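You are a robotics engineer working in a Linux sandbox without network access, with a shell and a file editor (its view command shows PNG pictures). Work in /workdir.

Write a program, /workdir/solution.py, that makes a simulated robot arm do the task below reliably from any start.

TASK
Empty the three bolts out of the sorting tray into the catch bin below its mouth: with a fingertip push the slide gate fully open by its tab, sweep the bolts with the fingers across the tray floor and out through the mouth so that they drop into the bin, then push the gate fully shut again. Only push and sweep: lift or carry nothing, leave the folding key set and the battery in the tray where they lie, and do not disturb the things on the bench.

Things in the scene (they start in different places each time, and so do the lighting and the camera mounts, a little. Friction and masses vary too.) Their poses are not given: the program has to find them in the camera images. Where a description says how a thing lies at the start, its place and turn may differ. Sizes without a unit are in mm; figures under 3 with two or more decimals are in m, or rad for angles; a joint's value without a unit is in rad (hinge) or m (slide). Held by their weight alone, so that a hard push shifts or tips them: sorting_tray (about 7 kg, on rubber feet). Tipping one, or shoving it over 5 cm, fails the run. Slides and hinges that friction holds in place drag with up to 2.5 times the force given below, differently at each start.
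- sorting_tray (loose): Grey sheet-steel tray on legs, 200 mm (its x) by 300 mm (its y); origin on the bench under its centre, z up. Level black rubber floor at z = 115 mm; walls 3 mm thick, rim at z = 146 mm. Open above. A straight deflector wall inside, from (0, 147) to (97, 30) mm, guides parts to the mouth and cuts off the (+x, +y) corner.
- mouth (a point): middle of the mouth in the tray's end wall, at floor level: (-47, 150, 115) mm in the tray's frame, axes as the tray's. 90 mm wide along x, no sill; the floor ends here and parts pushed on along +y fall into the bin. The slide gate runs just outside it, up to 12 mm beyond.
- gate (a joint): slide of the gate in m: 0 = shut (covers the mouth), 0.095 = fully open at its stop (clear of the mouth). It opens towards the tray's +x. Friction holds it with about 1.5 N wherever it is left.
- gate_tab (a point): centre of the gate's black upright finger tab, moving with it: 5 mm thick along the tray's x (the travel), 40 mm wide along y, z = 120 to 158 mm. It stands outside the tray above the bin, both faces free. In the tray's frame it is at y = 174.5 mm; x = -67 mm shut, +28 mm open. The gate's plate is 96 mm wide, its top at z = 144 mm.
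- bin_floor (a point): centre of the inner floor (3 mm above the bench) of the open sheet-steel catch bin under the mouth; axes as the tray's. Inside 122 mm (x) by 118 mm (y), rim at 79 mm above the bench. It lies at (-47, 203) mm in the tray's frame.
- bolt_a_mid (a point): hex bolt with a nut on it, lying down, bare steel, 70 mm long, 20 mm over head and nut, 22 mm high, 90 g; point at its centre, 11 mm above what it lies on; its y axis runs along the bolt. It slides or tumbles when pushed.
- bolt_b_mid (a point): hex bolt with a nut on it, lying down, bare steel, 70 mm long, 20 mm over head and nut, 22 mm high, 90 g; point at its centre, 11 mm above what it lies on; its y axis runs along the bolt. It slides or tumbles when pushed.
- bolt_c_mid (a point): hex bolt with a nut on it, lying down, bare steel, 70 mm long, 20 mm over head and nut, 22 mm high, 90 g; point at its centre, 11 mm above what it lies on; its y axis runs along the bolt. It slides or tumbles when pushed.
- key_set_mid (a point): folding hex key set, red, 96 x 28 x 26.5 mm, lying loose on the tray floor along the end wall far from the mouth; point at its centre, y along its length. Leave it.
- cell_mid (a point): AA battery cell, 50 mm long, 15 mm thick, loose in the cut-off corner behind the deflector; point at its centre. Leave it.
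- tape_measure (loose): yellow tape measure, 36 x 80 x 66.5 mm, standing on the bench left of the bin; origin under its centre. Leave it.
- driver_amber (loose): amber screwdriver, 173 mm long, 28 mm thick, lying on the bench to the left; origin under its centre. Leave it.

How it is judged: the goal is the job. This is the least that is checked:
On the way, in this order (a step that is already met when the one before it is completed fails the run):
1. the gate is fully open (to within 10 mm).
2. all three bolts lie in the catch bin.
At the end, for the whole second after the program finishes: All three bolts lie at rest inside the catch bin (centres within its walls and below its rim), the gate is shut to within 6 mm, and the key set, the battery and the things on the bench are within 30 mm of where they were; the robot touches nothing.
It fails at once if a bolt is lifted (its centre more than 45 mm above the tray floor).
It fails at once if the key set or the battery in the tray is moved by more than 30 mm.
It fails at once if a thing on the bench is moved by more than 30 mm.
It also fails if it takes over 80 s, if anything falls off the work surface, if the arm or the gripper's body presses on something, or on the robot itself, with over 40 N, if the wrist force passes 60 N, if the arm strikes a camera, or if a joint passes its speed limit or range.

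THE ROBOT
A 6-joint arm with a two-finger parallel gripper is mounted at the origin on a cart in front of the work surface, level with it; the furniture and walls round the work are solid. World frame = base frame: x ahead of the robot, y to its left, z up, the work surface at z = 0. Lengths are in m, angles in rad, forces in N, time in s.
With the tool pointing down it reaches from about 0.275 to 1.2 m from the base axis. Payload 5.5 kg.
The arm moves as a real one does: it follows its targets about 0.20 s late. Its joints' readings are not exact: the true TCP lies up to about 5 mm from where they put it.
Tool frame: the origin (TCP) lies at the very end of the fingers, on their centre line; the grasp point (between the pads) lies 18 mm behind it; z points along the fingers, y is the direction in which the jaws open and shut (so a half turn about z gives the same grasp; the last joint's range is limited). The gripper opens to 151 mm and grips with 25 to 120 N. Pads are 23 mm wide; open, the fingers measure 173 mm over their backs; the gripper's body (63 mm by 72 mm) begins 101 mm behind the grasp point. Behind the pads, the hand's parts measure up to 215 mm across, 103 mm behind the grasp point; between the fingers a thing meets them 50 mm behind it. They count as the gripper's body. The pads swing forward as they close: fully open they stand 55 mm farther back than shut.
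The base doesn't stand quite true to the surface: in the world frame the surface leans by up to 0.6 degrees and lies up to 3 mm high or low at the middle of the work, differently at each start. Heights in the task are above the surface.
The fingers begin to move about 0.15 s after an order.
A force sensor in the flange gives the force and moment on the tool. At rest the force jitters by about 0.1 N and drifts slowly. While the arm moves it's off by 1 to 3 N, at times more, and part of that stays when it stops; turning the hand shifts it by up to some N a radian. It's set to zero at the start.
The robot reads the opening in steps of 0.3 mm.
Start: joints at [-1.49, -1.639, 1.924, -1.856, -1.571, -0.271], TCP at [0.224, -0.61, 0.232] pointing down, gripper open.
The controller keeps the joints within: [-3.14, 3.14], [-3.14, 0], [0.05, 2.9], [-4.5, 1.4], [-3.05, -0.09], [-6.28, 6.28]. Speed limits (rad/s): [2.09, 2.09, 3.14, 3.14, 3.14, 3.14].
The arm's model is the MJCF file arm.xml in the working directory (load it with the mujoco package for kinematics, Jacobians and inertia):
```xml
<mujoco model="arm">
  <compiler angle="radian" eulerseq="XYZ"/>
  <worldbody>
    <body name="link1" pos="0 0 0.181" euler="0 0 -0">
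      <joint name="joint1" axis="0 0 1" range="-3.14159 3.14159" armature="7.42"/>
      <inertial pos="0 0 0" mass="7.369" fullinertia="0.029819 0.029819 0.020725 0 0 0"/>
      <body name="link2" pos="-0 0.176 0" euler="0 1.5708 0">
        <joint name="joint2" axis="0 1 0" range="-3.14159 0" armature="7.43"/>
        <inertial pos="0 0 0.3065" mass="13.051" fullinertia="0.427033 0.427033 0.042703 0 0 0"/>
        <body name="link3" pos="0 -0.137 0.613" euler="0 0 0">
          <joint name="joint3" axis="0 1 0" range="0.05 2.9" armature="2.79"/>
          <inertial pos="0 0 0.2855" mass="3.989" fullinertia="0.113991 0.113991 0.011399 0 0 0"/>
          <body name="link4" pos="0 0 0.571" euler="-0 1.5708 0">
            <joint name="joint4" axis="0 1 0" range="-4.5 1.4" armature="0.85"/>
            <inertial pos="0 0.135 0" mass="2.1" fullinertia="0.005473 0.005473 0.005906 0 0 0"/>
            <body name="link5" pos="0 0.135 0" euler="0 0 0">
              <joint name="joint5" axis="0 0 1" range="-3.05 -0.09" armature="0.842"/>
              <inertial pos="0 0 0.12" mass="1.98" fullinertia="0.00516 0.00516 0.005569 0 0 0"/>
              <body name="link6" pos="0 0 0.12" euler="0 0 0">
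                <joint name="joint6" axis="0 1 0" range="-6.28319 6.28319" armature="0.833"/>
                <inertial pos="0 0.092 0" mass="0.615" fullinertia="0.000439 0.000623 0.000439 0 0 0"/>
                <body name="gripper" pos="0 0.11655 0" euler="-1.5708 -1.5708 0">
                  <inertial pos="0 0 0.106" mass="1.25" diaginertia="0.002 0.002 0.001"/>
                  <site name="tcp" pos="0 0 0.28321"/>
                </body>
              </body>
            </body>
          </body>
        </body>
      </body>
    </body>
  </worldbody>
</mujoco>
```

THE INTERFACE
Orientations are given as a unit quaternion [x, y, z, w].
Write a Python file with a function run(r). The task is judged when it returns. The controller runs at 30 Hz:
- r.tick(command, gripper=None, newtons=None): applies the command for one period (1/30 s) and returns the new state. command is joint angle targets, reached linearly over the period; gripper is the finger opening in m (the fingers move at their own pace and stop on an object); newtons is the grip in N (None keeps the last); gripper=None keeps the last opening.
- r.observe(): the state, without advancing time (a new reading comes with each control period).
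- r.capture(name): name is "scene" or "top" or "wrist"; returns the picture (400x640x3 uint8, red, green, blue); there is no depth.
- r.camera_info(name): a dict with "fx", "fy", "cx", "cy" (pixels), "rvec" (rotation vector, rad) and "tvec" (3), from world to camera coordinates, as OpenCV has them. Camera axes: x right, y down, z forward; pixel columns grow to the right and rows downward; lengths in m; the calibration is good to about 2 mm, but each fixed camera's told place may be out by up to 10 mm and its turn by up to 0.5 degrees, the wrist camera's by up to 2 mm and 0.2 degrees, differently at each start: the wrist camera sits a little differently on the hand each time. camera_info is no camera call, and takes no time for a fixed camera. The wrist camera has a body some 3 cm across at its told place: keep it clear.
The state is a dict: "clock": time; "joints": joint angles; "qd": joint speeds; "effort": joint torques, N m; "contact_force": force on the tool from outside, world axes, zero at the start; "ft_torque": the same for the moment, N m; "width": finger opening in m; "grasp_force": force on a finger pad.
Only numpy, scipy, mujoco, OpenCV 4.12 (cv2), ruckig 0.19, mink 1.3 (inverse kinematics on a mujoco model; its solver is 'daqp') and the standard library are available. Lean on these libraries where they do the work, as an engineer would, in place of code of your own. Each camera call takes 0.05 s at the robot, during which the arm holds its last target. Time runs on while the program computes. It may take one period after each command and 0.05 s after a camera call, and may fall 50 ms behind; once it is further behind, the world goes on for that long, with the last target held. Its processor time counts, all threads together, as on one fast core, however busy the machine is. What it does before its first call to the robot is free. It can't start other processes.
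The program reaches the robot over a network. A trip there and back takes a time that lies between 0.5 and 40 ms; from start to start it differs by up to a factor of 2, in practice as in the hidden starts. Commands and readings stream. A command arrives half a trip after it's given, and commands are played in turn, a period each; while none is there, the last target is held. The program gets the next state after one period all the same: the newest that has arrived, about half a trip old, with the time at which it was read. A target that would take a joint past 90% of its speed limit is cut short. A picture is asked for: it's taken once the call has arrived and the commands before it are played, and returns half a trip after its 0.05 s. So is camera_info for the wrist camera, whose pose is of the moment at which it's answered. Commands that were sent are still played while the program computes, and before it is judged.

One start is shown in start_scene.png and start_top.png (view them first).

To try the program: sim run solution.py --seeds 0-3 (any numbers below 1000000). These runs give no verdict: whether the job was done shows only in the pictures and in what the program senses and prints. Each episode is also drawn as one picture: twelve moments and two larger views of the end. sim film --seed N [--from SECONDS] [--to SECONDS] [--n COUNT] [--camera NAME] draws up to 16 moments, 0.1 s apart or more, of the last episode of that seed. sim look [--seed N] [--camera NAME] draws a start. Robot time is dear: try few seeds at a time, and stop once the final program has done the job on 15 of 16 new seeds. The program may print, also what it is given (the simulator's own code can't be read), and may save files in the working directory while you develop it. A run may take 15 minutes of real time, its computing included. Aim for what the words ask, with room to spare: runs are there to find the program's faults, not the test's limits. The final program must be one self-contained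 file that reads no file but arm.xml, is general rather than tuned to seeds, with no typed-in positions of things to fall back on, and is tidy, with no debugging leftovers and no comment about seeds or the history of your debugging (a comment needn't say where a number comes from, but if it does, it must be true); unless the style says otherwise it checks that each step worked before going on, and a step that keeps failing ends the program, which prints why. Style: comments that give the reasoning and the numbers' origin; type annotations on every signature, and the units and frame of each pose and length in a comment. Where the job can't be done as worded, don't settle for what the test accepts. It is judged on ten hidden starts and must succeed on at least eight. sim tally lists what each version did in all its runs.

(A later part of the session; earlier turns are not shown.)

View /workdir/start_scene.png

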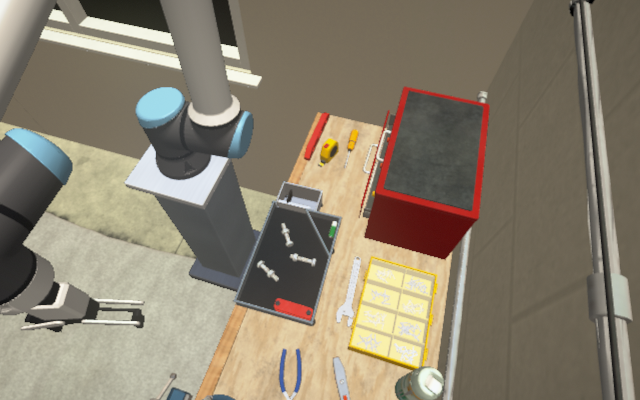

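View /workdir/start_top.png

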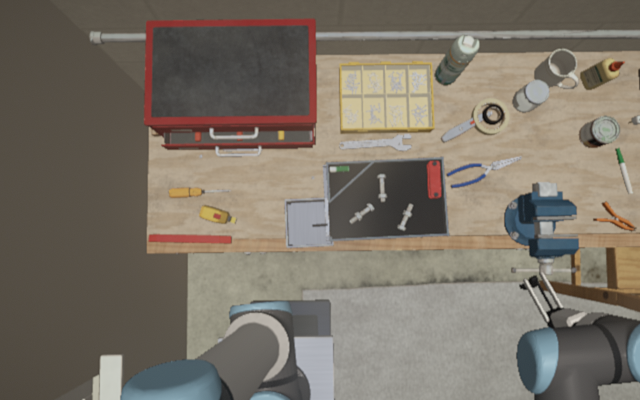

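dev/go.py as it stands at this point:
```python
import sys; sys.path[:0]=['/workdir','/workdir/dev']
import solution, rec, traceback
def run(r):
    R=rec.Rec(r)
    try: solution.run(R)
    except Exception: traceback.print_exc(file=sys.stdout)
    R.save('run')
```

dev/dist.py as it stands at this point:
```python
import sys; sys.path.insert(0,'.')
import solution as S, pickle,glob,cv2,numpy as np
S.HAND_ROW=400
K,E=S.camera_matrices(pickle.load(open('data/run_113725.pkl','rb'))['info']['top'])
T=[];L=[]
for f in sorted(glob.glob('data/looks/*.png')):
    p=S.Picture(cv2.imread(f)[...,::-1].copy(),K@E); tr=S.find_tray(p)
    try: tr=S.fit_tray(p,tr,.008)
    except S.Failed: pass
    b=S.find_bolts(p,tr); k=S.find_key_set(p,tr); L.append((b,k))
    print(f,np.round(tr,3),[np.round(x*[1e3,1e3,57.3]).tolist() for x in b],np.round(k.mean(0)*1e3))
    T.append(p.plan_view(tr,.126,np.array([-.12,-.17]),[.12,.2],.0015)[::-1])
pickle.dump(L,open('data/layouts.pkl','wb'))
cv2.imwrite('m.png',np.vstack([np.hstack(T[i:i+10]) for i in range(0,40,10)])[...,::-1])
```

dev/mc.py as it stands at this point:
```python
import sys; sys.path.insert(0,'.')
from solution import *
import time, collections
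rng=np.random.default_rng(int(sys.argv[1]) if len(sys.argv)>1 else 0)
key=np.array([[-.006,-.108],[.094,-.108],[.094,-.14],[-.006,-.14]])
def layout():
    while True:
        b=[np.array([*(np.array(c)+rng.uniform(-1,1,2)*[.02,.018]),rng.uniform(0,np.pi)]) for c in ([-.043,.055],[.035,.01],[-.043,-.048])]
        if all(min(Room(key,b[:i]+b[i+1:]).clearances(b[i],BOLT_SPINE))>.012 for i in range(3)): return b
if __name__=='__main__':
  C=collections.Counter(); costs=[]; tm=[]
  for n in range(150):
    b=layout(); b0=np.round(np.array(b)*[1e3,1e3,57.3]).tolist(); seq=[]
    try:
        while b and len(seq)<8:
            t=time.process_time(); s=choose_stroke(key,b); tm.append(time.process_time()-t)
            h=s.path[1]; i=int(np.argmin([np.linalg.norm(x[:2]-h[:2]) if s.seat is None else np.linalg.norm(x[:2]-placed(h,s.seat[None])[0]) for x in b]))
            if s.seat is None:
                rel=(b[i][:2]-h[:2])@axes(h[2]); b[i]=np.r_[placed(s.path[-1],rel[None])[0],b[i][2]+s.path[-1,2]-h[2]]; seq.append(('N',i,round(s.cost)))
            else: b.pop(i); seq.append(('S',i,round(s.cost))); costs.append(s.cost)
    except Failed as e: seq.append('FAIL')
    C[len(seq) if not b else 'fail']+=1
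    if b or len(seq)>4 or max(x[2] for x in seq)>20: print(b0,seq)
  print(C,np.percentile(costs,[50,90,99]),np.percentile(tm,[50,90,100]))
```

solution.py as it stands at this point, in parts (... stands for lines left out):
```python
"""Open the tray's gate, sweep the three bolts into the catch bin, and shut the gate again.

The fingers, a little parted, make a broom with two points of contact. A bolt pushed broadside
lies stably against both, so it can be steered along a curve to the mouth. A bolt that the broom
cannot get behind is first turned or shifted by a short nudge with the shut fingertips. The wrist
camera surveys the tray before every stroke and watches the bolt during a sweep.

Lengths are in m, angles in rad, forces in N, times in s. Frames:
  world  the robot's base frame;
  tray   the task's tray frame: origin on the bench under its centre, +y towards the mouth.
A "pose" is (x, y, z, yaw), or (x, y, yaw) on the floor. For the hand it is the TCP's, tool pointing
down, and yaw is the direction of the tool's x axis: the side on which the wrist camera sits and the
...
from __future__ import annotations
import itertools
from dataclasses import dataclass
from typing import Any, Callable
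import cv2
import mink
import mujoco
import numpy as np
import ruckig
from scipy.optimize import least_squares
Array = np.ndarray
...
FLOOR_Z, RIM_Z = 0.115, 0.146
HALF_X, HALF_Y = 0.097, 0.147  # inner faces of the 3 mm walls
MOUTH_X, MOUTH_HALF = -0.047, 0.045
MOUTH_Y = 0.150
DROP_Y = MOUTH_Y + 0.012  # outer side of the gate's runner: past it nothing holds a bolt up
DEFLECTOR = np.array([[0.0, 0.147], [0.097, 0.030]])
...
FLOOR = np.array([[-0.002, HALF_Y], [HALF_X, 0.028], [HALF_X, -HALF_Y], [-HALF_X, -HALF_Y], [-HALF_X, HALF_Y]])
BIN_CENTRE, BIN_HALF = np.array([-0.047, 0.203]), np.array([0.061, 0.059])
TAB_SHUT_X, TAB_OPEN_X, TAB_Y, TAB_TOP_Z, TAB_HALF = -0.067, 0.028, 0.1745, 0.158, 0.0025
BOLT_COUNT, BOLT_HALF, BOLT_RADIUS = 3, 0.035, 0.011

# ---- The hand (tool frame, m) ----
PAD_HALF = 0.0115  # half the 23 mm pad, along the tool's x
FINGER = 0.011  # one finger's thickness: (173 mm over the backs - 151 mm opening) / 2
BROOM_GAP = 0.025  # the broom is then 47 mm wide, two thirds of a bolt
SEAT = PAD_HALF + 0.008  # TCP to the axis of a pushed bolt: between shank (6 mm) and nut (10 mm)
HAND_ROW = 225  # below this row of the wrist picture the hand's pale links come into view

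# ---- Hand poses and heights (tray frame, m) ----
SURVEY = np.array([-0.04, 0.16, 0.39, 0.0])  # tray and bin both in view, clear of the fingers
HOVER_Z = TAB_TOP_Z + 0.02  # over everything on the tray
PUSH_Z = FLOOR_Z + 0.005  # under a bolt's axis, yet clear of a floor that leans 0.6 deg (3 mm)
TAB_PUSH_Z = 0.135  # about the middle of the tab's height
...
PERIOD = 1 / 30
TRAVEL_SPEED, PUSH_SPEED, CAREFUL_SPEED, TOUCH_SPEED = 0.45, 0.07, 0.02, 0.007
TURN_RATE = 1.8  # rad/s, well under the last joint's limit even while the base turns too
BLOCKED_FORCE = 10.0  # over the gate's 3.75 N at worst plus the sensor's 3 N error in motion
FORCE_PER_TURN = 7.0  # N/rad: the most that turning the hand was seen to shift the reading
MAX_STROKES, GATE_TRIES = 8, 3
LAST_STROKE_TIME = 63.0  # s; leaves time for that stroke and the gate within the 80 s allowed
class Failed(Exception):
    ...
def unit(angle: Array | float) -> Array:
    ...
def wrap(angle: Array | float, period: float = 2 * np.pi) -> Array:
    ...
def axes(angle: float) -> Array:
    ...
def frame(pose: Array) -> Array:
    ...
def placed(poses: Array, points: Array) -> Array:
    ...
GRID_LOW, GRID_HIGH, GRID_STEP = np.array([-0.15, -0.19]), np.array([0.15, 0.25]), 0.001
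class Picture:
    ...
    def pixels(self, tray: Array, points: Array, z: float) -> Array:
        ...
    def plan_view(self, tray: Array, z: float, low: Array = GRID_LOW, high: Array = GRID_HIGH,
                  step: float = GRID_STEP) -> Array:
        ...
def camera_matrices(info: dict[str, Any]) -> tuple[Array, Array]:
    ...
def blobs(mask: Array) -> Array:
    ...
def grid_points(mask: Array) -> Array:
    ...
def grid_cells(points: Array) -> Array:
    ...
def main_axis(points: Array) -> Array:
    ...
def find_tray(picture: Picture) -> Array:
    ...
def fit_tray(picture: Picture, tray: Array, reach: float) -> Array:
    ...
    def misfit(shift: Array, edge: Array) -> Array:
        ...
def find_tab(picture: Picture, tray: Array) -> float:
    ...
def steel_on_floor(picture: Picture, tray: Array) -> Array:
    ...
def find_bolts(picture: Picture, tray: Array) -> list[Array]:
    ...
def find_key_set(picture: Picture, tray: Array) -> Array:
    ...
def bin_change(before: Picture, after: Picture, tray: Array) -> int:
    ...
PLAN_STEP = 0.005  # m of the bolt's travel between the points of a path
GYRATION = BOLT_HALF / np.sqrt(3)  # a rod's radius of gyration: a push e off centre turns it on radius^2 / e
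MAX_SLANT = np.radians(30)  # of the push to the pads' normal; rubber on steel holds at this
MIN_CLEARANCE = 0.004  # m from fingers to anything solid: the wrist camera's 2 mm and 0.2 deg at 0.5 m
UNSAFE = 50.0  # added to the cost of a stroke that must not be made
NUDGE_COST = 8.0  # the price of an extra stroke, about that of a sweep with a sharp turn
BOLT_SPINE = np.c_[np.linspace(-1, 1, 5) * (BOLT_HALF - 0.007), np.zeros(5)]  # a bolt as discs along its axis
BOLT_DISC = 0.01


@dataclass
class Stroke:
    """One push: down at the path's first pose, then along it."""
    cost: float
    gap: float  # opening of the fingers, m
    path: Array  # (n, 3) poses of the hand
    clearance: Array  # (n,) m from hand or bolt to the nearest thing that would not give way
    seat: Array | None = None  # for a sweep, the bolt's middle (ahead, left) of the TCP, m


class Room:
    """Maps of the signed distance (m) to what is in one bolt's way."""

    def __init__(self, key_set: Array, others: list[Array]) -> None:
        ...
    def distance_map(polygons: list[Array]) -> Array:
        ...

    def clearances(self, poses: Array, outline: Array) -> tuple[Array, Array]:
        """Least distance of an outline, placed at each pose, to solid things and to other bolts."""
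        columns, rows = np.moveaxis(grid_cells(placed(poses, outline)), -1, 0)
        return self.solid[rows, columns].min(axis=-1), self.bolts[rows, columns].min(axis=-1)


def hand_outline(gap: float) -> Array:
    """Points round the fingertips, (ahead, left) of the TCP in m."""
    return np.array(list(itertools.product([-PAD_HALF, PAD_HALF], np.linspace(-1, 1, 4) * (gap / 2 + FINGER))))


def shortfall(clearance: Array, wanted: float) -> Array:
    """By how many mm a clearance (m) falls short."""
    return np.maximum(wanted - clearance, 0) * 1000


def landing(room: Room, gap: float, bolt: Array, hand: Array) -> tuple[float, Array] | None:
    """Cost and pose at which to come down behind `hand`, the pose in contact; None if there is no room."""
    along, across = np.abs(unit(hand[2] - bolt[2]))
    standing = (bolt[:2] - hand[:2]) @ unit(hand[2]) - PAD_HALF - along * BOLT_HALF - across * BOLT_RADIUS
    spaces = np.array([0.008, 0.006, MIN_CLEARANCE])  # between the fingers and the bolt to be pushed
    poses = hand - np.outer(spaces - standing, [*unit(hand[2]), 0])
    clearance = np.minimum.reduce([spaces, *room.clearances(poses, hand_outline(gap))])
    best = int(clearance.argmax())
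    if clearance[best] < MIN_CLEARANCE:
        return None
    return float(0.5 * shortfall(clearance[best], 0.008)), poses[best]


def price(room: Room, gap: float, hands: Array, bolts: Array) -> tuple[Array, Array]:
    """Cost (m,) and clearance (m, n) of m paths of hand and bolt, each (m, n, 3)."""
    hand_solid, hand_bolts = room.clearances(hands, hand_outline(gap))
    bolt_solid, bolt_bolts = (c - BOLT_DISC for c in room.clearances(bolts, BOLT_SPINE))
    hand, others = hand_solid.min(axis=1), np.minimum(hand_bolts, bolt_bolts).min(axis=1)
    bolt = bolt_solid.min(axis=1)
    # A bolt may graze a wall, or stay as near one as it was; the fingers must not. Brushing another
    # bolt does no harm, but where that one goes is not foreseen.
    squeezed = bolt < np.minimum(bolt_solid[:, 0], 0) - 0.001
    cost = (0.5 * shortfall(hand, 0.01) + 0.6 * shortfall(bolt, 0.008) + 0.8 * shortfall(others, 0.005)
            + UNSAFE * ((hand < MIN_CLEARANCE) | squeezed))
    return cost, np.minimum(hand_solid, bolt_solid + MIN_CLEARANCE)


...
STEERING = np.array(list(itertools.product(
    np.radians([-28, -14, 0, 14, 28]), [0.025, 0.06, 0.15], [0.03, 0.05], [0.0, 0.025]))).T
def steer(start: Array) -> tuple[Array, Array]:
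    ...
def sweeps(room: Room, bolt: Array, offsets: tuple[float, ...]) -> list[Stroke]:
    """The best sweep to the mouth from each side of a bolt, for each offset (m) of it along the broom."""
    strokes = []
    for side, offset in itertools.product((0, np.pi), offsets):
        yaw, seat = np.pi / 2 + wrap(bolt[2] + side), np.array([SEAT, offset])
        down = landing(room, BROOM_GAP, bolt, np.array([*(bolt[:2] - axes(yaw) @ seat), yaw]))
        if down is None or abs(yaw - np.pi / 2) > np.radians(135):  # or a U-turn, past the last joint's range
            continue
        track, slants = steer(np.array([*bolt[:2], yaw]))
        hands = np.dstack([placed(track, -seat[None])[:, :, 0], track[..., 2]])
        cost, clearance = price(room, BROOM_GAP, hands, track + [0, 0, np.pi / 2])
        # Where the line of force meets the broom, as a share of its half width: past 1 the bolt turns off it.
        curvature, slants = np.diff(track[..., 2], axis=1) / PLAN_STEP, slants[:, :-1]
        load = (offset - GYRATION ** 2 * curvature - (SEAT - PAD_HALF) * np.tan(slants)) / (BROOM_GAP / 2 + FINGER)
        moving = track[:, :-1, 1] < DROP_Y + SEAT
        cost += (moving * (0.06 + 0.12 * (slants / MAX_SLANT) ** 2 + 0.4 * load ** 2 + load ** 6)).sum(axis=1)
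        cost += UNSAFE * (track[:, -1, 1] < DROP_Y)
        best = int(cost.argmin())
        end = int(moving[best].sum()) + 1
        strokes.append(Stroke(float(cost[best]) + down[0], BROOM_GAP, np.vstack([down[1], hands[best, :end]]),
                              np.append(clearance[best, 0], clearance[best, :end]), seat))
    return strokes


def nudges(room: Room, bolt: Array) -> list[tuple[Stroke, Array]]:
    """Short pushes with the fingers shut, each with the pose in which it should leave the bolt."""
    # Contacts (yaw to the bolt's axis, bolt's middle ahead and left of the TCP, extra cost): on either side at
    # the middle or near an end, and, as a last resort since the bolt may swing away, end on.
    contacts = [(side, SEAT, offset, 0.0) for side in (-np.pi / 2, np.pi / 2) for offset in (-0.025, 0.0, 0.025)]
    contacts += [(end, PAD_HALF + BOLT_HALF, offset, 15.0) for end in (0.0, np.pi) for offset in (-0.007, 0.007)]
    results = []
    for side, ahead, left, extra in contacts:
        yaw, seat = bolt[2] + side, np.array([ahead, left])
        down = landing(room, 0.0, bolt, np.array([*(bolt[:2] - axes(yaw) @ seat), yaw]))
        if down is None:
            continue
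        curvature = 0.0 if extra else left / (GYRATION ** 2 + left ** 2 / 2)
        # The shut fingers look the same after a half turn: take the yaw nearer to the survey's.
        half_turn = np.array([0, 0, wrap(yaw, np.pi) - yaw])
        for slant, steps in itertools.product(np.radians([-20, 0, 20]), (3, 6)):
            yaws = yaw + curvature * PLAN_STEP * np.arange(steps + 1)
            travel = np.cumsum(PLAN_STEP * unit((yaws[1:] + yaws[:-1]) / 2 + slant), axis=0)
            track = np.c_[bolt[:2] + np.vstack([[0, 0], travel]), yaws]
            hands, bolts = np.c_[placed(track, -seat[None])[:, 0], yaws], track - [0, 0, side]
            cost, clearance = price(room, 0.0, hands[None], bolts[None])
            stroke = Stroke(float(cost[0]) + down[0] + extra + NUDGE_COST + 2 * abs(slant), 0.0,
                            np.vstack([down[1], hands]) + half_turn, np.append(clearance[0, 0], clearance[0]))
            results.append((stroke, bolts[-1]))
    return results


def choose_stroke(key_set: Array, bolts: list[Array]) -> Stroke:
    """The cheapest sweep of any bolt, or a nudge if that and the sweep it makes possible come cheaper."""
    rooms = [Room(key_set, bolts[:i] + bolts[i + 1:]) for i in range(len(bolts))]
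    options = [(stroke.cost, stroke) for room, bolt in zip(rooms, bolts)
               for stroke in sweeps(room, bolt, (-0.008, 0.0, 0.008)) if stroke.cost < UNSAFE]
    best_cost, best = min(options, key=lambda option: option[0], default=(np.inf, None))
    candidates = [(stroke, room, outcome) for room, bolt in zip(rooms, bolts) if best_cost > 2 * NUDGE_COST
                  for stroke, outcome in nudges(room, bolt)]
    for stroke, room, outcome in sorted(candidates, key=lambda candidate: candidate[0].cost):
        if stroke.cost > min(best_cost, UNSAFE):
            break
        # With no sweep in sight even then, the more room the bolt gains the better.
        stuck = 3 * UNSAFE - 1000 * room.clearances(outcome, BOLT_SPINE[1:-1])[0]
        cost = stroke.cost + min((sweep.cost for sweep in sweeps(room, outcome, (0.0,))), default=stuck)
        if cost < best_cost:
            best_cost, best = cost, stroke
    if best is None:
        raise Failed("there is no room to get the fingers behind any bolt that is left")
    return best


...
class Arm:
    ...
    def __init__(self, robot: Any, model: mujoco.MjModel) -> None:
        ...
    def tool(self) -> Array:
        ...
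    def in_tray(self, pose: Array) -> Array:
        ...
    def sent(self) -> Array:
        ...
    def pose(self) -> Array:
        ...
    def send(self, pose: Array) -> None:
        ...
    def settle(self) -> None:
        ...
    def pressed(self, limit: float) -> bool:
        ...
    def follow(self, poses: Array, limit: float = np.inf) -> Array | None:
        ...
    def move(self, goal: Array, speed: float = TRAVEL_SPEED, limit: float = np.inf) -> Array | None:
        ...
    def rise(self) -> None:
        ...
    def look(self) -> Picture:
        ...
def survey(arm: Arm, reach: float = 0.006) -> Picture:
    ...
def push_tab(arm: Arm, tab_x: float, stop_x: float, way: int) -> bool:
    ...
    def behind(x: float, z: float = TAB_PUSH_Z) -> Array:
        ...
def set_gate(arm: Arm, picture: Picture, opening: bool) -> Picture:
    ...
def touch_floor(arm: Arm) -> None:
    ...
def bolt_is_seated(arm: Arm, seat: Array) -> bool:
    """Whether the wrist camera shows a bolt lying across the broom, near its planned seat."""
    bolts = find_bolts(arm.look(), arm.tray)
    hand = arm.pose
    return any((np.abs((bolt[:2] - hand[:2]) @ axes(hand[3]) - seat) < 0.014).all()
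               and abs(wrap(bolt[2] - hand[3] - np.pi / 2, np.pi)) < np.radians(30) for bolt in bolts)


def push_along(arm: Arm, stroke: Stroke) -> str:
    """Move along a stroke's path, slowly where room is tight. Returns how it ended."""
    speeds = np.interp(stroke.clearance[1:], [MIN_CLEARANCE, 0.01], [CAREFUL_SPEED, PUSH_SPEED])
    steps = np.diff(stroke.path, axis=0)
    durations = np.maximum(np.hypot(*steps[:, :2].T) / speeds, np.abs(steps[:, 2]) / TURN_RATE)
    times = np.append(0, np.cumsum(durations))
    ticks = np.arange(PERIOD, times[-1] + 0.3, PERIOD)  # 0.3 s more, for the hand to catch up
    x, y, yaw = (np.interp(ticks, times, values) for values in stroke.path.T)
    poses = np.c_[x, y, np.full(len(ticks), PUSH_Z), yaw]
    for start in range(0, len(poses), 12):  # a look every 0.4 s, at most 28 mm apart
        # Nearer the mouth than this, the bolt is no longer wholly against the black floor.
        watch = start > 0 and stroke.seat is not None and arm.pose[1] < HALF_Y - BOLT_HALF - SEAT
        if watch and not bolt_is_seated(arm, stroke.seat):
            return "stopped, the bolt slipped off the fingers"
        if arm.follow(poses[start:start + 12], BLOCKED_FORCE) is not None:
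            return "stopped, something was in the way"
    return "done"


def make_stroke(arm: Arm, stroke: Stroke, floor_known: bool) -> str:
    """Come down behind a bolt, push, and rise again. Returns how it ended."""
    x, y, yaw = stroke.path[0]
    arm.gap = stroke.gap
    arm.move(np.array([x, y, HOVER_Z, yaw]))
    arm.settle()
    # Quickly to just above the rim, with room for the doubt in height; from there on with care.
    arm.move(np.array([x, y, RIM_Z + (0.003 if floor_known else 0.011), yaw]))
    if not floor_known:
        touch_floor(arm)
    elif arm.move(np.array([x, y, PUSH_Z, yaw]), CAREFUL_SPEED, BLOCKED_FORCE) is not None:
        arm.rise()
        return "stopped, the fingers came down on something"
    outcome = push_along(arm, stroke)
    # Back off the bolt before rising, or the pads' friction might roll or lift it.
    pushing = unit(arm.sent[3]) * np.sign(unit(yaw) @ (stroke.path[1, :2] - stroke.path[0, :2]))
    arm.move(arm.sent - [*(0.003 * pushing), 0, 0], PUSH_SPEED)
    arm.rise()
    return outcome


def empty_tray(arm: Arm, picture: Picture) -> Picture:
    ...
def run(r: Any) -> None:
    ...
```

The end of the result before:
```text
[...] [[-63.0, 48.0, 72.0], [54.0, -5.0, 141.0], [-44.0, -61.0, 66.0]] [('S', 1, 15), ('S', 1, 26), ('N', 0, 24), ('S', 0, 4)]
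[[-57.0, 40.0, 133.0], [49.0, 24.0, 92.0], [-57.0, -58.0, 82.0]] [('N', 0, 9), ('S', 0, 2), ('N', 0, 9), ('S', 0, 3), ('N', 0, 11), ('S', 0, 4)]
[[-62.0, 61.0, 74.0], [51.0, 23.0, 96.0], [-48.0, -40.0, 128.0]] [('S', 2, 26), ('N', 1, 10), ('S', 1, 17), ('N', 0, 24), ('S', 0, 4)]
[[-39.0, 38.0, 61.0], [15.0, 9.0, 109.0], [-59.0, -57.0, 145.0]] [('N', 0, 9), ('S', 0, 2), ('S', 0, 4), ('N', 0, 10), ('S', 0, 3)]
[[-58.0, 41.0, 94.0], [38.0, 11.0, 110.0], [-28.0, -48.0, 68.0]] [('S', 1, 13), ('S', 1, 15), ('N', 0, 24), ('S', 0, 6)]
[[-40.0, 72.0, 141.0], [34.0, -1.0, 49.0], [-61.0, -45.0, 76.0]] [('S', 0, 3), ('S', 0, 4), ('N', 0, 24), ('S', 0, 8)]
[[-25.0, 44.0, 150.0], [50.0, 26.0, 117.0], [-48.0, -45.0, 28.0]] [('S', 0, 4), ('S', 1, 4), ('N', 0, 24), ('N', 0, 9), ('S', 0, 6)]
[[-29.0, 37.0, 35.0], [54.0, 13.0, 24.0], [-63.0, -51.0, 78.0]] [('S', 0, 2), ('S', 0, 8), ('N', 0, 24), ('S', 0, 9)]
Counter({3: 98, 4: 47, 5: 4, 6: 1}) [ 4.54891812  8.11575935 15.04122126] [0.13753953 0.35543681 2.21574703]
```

```bash
cd /workdir; python3 - <<'E'
s=open('solution.py').read()
def rep(a,b):
    global s
    assert s.count(a)==1,(s.count(a),a); s=s.replace(a,b)
rep('''BROOM_GAP = 0.025  # the broom is then 47 mm wide, two thirds of a bolt
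SEAT = PAD_HALF + 0.008  # TCP to the axis of a pushed bolt: between shank (6 mm) and nut (10 mm)
''','')
rep('''BOLT_DISC = 0.01


@dataclass
class Stroke:
    """One push: down at the path's first pose, then along it."""
    cost: float
    gap: float  # opening of the fingers, m
    path: Array  # (n, 3) poses of the hand
''','''BOLT_DISC = 0.01  # m, their radius
STANDOFF = 0.008  # m from a pushing face to the bolt's axis: between shank (6 mm) and nut (10 mm)


@dataclass(frozen=True)
class Pusher:
    """A way of pushing with the fingers. Lengths (m) are from the TCP, "ahead" being the way of the push."""
    gap: float  # opening of the fingers
    sideways: bool = False  # pushing along the tool's y, with one finger's inner face; else along its x

    @property
    def face(self) -> float:
        """How far ahead the pushing face is."""
        return -self.gap / 2 if self.sideways else PAD_HALF

    @property
    def outline(self) -> Array:
        """Points (ahead, left) round the fingertips."""
        points = np.array(list(itertools.product([-PAD_HALF, PAD_HALF],
                                                 np.linspace(-1, 1, 4) * (self.gap / 2 + FINGER))))
        return points[:, ::-1] if self.sideways else points


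BROOM = Pusher(0.025)  # 47 mm wide, two thirds of a bolt
POINT = Pusher(0.0)
RAKE = Pusher(0.04, sideways=True)  # one thin finger fits beside a wall; the other stays off the bolt
SEAT = BROOM.face + STANDOFF  # m from the TCP to the axis of a swept bolt


@dataclass
class Stroke:
    """One push: down at the path's first pose, then along it."""
    cost: float
    pusher: Pusher
    path: Array  # (n, 3) poses of the TCP, with the way of the push as their yaw
''')
rep('''def hand_outline(gap: float) -> Array:
    """Points round the fingertips, (ahead, left) of the TCP in m."""
    return np.array(list(itertools.product([-PAD_HALF, PAD_HALF], np.linspace(-1, 1, 4) * (gap / 2 + FINGER))))


''','')
rep("def landing(room: Room, gap: float,","def landing(room: Room, pusher: Pusher,")
rep("@ unit(hand[2]) - PAD_HALF - along","@ unit(hand[2]) - pusher.face - along")
rep("room.clearances(poses, hand_outline(gap))","room.clearances(poses, pusher.outline)")
rep("def price(room: Room, gap: float,","def price(room: Room, pusher: Pusher,")
rep("room.clearances(hands, hand_outline(gap))","room.clearances(hands, pusher.outline)")
rep("landing(room, BROOM_GAP,","landing(room, BROOM,")
rep("price(room, BROOM_GAP,","price(room, BROOM,")
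rep("(SEAT - PAD_HALF) * np.tan(slants)) / (BROOM_GAP / 2 + FINGER)","STANDOFF * np.tan(slants)) / (BROOM.gap / 2 + FINGER)")
rep("down[0], BROOM_GAP,","down[0], BROOM,")
a=s.index("def nudges("); b=s.index("def choose_stroke")
s=s[:a]+'''def nudges(room: Room, bolt: Array) -> list[tuple[Stroke, Array]]:
    """Short pushes that shift or turn a bolt, each with the pose in which it should leave it."""
    # (pusher, way of the push to the bolt's axis, bolt's middle beyond the face and left of it, slants, extra cost)
    contacts = [(pusher, side, STANDOFF, left, (-0.35, 0.0, 0.35), 0.0) for pusher in (POINT, RAKE)
                for side in (-np.pi / 2, np.pi / 2) for left in (-0.025, 0.0, 0.025)]
    # End on is the last resort, for a bolt that lies along a wall, since the bolt may swing away.
    contacts += [(POINT, end, BOLT_HALF, left, (0.0,), 15.0) for end in (0.0, np.pi) for left in (-0.007, 0.0, 0.007)]
    results = []
    for pusher, side, beyond, left, slants, extra in contacts:
        yaw, seat = bolt[2] + side, np.array([pusher.face + beyond, left])
        down = landing(room, pusher, bolt, np.array([*(bolt[:2] - axes(yaw) @ seat), yaw]))
        if down is None:
            continue
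        # Pushed near an end, the bolt turns; the hand turns with it, as for a push 15 mm off centre.
        curvature = 0.6 * left / GYRATION ** 2 if abs(left) > PAD_HALF else 0.0
        for slant, steps in itertools.product(slants, (3, 6)):
            yaws = yaw + curvature * PLAN_STEP * np.arange(steps + 1)
            travel = np.cumsum(PLAN_STEP * unit((yaws[1:] + yaws[:-1]) / 2 + slant), axis=0)
            track = np.c_[bolt[:2] + np.vstack([[0, 0], travel]), yaws]
            hands, bolts = np.c_[placed(track, -seat[None])[:, 0], yaws], track - [0, 0, side]
            cost, clearance = price(room, pusher, hands[None], bolts[None])
            stroke = Stroke(float(cost[0]) + down[0] + extra + NUDGE_COST + 2 * abs(slant), pusher,
                            np.vstack([down[1], hands]), np.append(clearance[0, 0], clearance[0]))
            results.append((stroke, bolts[-1]))
    return results


'''+s[b:]
rep('''def push_along(arm: Arm, stroke: Stroke) -> str:
    """Move along a stroke's path, slowly where room is tight. Returns how it ended."""''','''def push_along(arm: Arm, stroke: Stroke, twist: float) -> str:
    """Follow a stroke, the tool turned `twist` rad from it, slowly where room is tight. Returns how it ended."""''')
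rep("np.full(len(ticks), PUSH_Z), yaw]","np.full(len(ticks), PUSH_Z), yaw + twist]")
rep('''    x, y, yaw = stroke.path[0]
    arm.gap = stroke.gap
''','''    x, y, way = stroke.path[0]
    # A sweep needs the camera in front. For a nudge a half turn makes no odds: keep near the survey's yaw.
    yaw = way if stroke.pusher is BROOM else wrap(way + stroke.pusher.sideways * np.pi / 2, np.pi)
    arm.gap = stroke.pusher.gap
''')
rep('''    outcome = push_along(arm, stroke)
''','''    outcome = push_along(arm, stroke, yaw - way)
''')
rep('''    pushing = unit(arm.sent[3]) * np.sign(unit(yaw) @ (stroke.path[1, :2] - stroke.path[0, :2]))
    arm.move(arm.sent - [*(0.003 * pushing), 0, 0], PUSH_SPEED)
''','''    arm.move(arm.sent - [*(0.003 * unit(arm.sent[3] - yaw + way)), 0, 0], PUSH_SPEED)
''')
rep("a short nudge with the shut fingertips. The wrist\ncamera","a short nudge with a fingertip. The wrist\ncamera")
open('solution.py','w').write(s)
E
sed -i "s/('N',i,round(s.cost))/('R' if s.pusher.sideways else 'N',i,round(s.cost))/" dev/mc.py
OMP_NUM_THREADS=1 python3 dev/mc.py
cat > dev/t3.py <<'E'
import sys; sys.path.insert(0,'.')
from solution import *
import pickle
for k,(b,_) in enumerate(pickle.load(open('data/layouts.pkl','rb'))):
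    key=np.array([[-.006,-.108],[.094,-.108],[.094,-.14],[-.006,-.14]]); b=b[:3]; seq=[]
    while b and len(seq)<8:
        s=choose_stroke(key,b); h=s.path[1]; i=int(np.argmin([np.linalg.norm(x[:2]-h[:2]) if s.seat is None else np.linalg.norm(x[:2]-placed(h,s.seat[None])[0]) for x in b]))
        if s.seat is None:
            rel=(b[i][:2]-h[:2])@axes(h[2]); b[i]=np.r_[placed(s.path[-1],rel[None])[0],b[i][2]+s.path[-1,2]-h[2]]; seq.append(('R' if s.pusher.sideways else 'N',round(s.cost)))
        else: b.pop(i); seq.append(('S',round(s.cost)))
    print(100+k,seq)
E
python3 dev/t3.py
```

```text
[[-58.0, 52.0, 112.0], [30.0, 18.0, 42.0], [-57.0, -39.0, 120.0]] [('S', 1, 8), ('R', 0, 8), ('S', 0, 2), ('N', 0, 8), ('S', 0, 3)]
[[-57.0, 40.0, 133.0], [49.0, 24.0, 92.0], [-57.0, -58.0, 82.0]] [('R', 0, 8), ('S', 0, 2), ('R', 0, 8), ('S', 0, 3), ('R', 0, 8), ('S', 0, 5)]
[[-62.0, 61.0, 74.0], [51.0, 23.0, 96.0], [-48.0, -40.0, 128.0]] [('R', 0, 9), ('S', 0, 2), ('S', 1, 6), ('R', 0, 8), ('S', 0, 3)]
[[-39.0, 38.0, 61.0], [15.0, 9.0, 109.0], [-59.0, -57.0, 145.0]] [('N', 0, 9), ('S', 0, 2), ('S', 0, 4), ('N', 0, 10), ('S', 0, 3)]
Counter({3: 98, 4: 48, 5: 3, 6: 1}) [ 4.43775074  7.94483555 13.88490769] [0.10621188 0.31331873 2.39998221]
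100 [('S', 3), ('S', 6), ('S', 8)]
101 [('S', 9), ('S', 7), ('S', 7)]
102 [('S', 2), ('S', 4), ('S', 7)]
103 [('S', 3), ('S', 4), ('S', 5)]
104 [('S', 2), ('S', 4), ('S', 7)]
105 [('S', 3), ('S', 4), ('S', 5)]
106 [('S', 2), ('S', 4), ('S', 4)]
107 [('S', 2), ('S', 4), ('S', 6)]
108 [('S', 6), ('S', 3), ('S', 8)]
109 [('S', 4), ('S', 4), ('S', 6)]
110 [('S', 8), ('S', 3), ('S', 5)]
111 [('S', 3), ('S', 4), ('S', 7)]
112 [('N', 8), ('S', 2), ('S', 7), ('S', 7)]
113 [('S', 5), ('S', 3), ('S', 3)]
114 [('S', 2), ('S', 4), ('S', 5)]
115 [('S', 6), ('S', 4), ('S', 8)]
116 [('S', 5), ('S', 4), ('S', 4)]
117 [('S', 3), ('S', 7), ('S', 7)]
118 [('N', 8), ('S', 2), ('S', 8), ('S', 9)]
119 [('S', 2), ('S', 6), ('S', 6)]
120 [('S', 2), ('S', 5), ('S', 6)]
121 [('S', 4), ('S', 6), ('S', 4)]
122 [('S', 2), ('S', 4), ('S', 4)]
123 [('S', 5), ('S', 5), ('S', 7)]
124 [('S', 2), ('S', 4), ('S', 4)]
125 [('S', 3), ('S', 6), ('S', 9)]
126 [('S', 4), ('S', 4), ('S', 8)]
127 [('S', 4), ('S', 5), ('S', 4)]
128 [('S', 5), ('S', 7), ('S', 9)]
129 [('S', 6), ('S', 5), ('S', 6)]
130 [('S', 2), ('S', 6), ('S', 6)]
131 [('S', 3), ('S', 4), ('S', 5)]
132 [('S', 5), ('S', 5), ('S', 7)]
133 [('S', 3), ('S', 4), ('S', 6)]
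134 [('S', 5), ('S', 6), ('S', 3)]
135 [('S', 3), ('S', 4), ('S', 6)]
136 [('S', 6), ('S', 3), ('S', 4)]
137 [('S', 3), ('S', 7), ('S', 7)]
138 [('S', 6), ('S', 4), ('S', 5)]
139 [('S', 4), ('S', 3), ('S', 4)]
```

```bash
cd /workdir; cat > dev/go.py <<'E'
import sys; sys.path[:0]=['/workdir','/workdir/dev']
import solution as S, rec, traceback, numpy as np
cs,fb,tf,mv=S.choose_stroke,S.bolt_is_seated,S.touch_floor,S.Arm.move
def choose(k,b):
    s=cs(k,b); print('   bolts',np.round(np.array(b)*[1e3,1e3,57.3]).astype(int).tolist(),s.pusher,'cost %.1f clr %.0f'%(s.cost,1e3*s.clearance.min()),'from',np.round(s.path[0]*[1e3,1e3,57.3]),'to',np.round(s.path[-1]*[1e3,1e3,57.3])); return s
S.choose_stroke=choose
def seated(arm,seat):
    bolts=S.find_bolts(arm.look(),arm.tray); h=arm.pose
    rel=[np.r_[1e3*((b[:2]-h[:2])@S.axes(h[3])-seat),np.degrees(S.wrap(b[2]-h[3]-np.pi/2,np.pi))] for b in bolts]
    v=min(rel,key=lambda v:np.hypot(*v[:2])) if rel else np.full(3,99)
    print('(%.0f %.0f %.0f)'%tuple(v),end=' ')
    return bool((np.abs(v)<[14,14,30]).all())
S.bolt_is_seated=seated
def move(self,goal,speed=S.TRAVEL_SPEED,limit=np.inf):
    c=mv(self,goal,speed,limit)
    if c is not None: print('   contact',np.round(c[:3]*1e3,1),speed)
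    return c
S.Arm.move=move
def run(r):
    R=rec.Rec(r)
    try: S.run(R)
    except Exception: traceback.print_exc(file=sys.stdout)
    R.save('run')
E
sim run dev/go.py --seeds 6,112,118,128
```

```text
seed 6: ran (63.01 s, 0.3 s of it while the program computed)
  peaks (forces smoothed over 0.04 s; joint_speed as a share of its limit): {'wrist_N': 16.12, 'joint_speed': 0.64}
  printed:
       contact [ 14.4 179.3 134.7] 0.007
     10.2 s  gate open: stop felt, tab seen -3.5 mm short of it
       bolts [[-29, -50, 63], [37, 6, 159], [-53, 70, 127]] Pusher(gap=0.025, sideways=False) cost 4.9 clr 11 from [-69.  48.  37.] to [-44. 164.  76.]
       contact [-69.4  47.8 119.3] 0.007
    (4 0 0) (4 1 1)  19.9 s  sweep done; 2 left in the tray, 942 mm^2 of the bin changed
       bolts [[-29, -50, 63], [36, 6, 159]] Pusher(gap=0.025, sideways=False) cost 4.6 clr 12 from [ -1. -64. 153.] to [-47. 162.  90.]
    (3 -0 1) (3 -1 -1) (1 -2 -8) (1 -2 -7) (1 -2 -8) (1 -2 -8)  31.1 s  sweep done; 1 left in the tray, 1702 mm^2 of the bin changed
       bolts [[36, 6, 159]] Pusher(gap=0.025, sideways=False) cost 6.6 clr 12 from [ 25. -23.  69.] to [-51. 163.  76.]
    (4 1 0) (7 -1 -7) (8 -2 -10) (1 3 10) (1 3 10)  40.9 s  sweep done; 0 left in the tray, 1596 mm^2 of the bin changed
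       contact [-51.8 179.5 135.4] 0.007
     48.8 s  gate shut: stop felt, tab seen +4.5 mm short of it
       contact [-51.6 179.5 135.1] 0.007
     55.2 s  gate shut: stop felt, tab seen +4.5 mm short of it
       contact [-51.6 179.5 135.1] 0.007
     61.7 s  gate shut: stop felt, tab seen +4.5 mm short of it
    Stopped: the gate would not go fully shut in 3 tries.
    saved data/run_150057.pkl
seed 112: ran (57.96 s, 0.76 s of it while the program computed)
  peaks (forces smoothed over 0.04 s; joint_speed as a share of its limit): {'wrist_N': 16.81, 'joint_speed': 0.65}
  printed:
       contact [ 10.7 179.4 135. ] 0.007
      9.7 s  gate open: stop felt, tab seen -1.0 mm short of it
       bolts [[28, 20, 149], [-58, -46, -141], [-38, 66, -152]] Pusher(gap=0.0, sideways=False) cost 8.0 clr 18 from [ -46.   28. -242.] to [ -67.   63. -273.]
       contact [-45.6  27.6 115.7] 0.007
     19.2 s  nudge done; 3 left in the tray, 367 mm^2 of the bin changed
       bolts [[-58, -46, -141], [28, 20, 148], [-39, 77, 165]] Pusher(gap=0.025, sideways=False) cost 2.3 clr 12 from [-46.  48.  75.] to [-47. 167.  90.]
    (1 -0 -4) (-0 0 0)  27.7 s  sweep done; 2 left in the tray, 785 mm^2 of the bin changed
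       bolts [[-58, -46, -141], [28, 20, 149]] Pusher(gap=0.025, sideways=False) cost 7.2 clr 12 from [ 19. -10.  59.] to [-44. 162.  77.]
    (4 2 0) (9 -1 -9) (13 -4 -21) (4 2 2) (-0 4 14)  37.4 s  sweep done; 1 left in the tray, 1755 mm^2 of the bin changed
       bolts [[-58, -46, -141]] Pusher(gap=0.025, sideways=False) cost 7.7 clr 7 from [-39. -70. 129.] to [-47. 164.  90.]
    (5 1 1) (5 -1 1) (3 -0 -6) (3 -0 -8) (3 -0 -8) (3 -0 -8) (3 -1 -8)  48.6 s  sweep done; 0 left in the tray, 1350 mm^2 of the bin changed
       contact [-53.7 179.6 135. ] 0.007
     56.7 s  gate shut: stop felt, tab seen +3.5 mm short of it
    Done: the tray is empty of bolts and the gate is shut.
    saved data/run_91862.pkl
seed 118: stopped at 80.00 s: out of time (80.0 s, 1.15 s of it while the program computed)
  peaks (forces smoothed over 0.04 s; joint_speed as a share of its limit): {'wrist_N': 17.39, 'joint_speed': 0.66}
  printed:
       contact [ 13.5 179.4 135.1] 0.007
      9.9 s  gate open: stop felt, tab seen -2.0 mm short of it
       bolts [[-39, -63, 98], [32, 23, 142], [-36, 49, 64]] Pusher(gap=0.0, sideways=False) cost 8.5 clr 10 from [-20.  13. 154.] to [-76.  54.  91.]
       contact [-20.   13.5 115.9] 0.007
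     20.1 s  nudge done; 3 left in the tray, 71 mm^2 of the bin changed
       bolts [[-38, -62, 98], [32, 23, 141], [-49, 65, 159]] Pusher(gap=0.025, sideways=False) cost 2.0 clr 12 from [-60.  37.  69.] to [-47. 166.  90.]
    (3 1 3) (2 2 9)  28.7 s  sweep done; 2 left in the tray, 1254 mm^2 of the bin changed
       bolts [[-38, -62, 98], [32, 23, 141]] Pusher(gap=0.025, sideways=False) cost 7.8 clr 13 from [-67. -75.   8.] to [-44. 163.  76.]
    (5 2 0) (5 1 -0) (5 1 -1) (5 1 -0) (5 2 -0) (5 1 0) (5 1 0)  39.5 s  sweep done; 1 left in the tray, 656 mm^2 of the bin changed
       bolts [[32, 23, 141]] Pusher(gap=0.025, sideways=False) cost 8.9 clr 9 from [19. -6. 51.] to [-43. 163.  77.]
    (4 1 1) (8 -1 -7) (12 -4 -18) (4 1 1) (3 8 24)  49.2 s  sweep done; 1 left in the tray, 489 mm^2 of the bin changed
       bolts [[-65, 127, 107]] Pusher(gap=0.0, sideways=False) cost 12.6 clr 6 from [-29. 112. 197.] to [-67.  92. 165.]
     55.9 s  nudge done; 1 left in the tray, 615 mm^2 of the bin changed
       bolts [[-74, 125, 84]] Pusher(gap=0.0, sideways=False) cost 23.0 clr 12 from [-73.  70.  84.] to [-69. 108.  84.]
     63.1 s  nudge done; 0 left in the tray, 1883 mm^2 of the bin changed
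       contact [-52.3 179.5 135. ] 0.007
     71.0 s  gate shut: stop felt, tab seen +4.5 mm short of it
       contact [-52.1 179.5 135.1] 0.007
     77.5 s  gate shut: stop felt, tab seen +4.0 mm short of it
seed 128: ran (11.39 s, 0.07 s of it while the program computed)
  peaks (forces smoothed over 0.04 s; joint_speed as a share of its limit): {'wrist_N': 14.56, 'joint_speed': 0.41}
  printed:
       contact [ 12.3 179.4 134.7] 0.007
    Stopped: the gate's tab is not to be seen.
    saved data/run_126753.pkl
seed 6 drawn, picture: /workdir/pics/film_8_6.png
seed 112 drawn, picture: /workdir/pics/film_8_112.png
seed 118 drawn, picture: /workdir/pics/film_8_118.png
seed 128 drawn, picture: /workdir/pics/film_8_128.png
4 run
```

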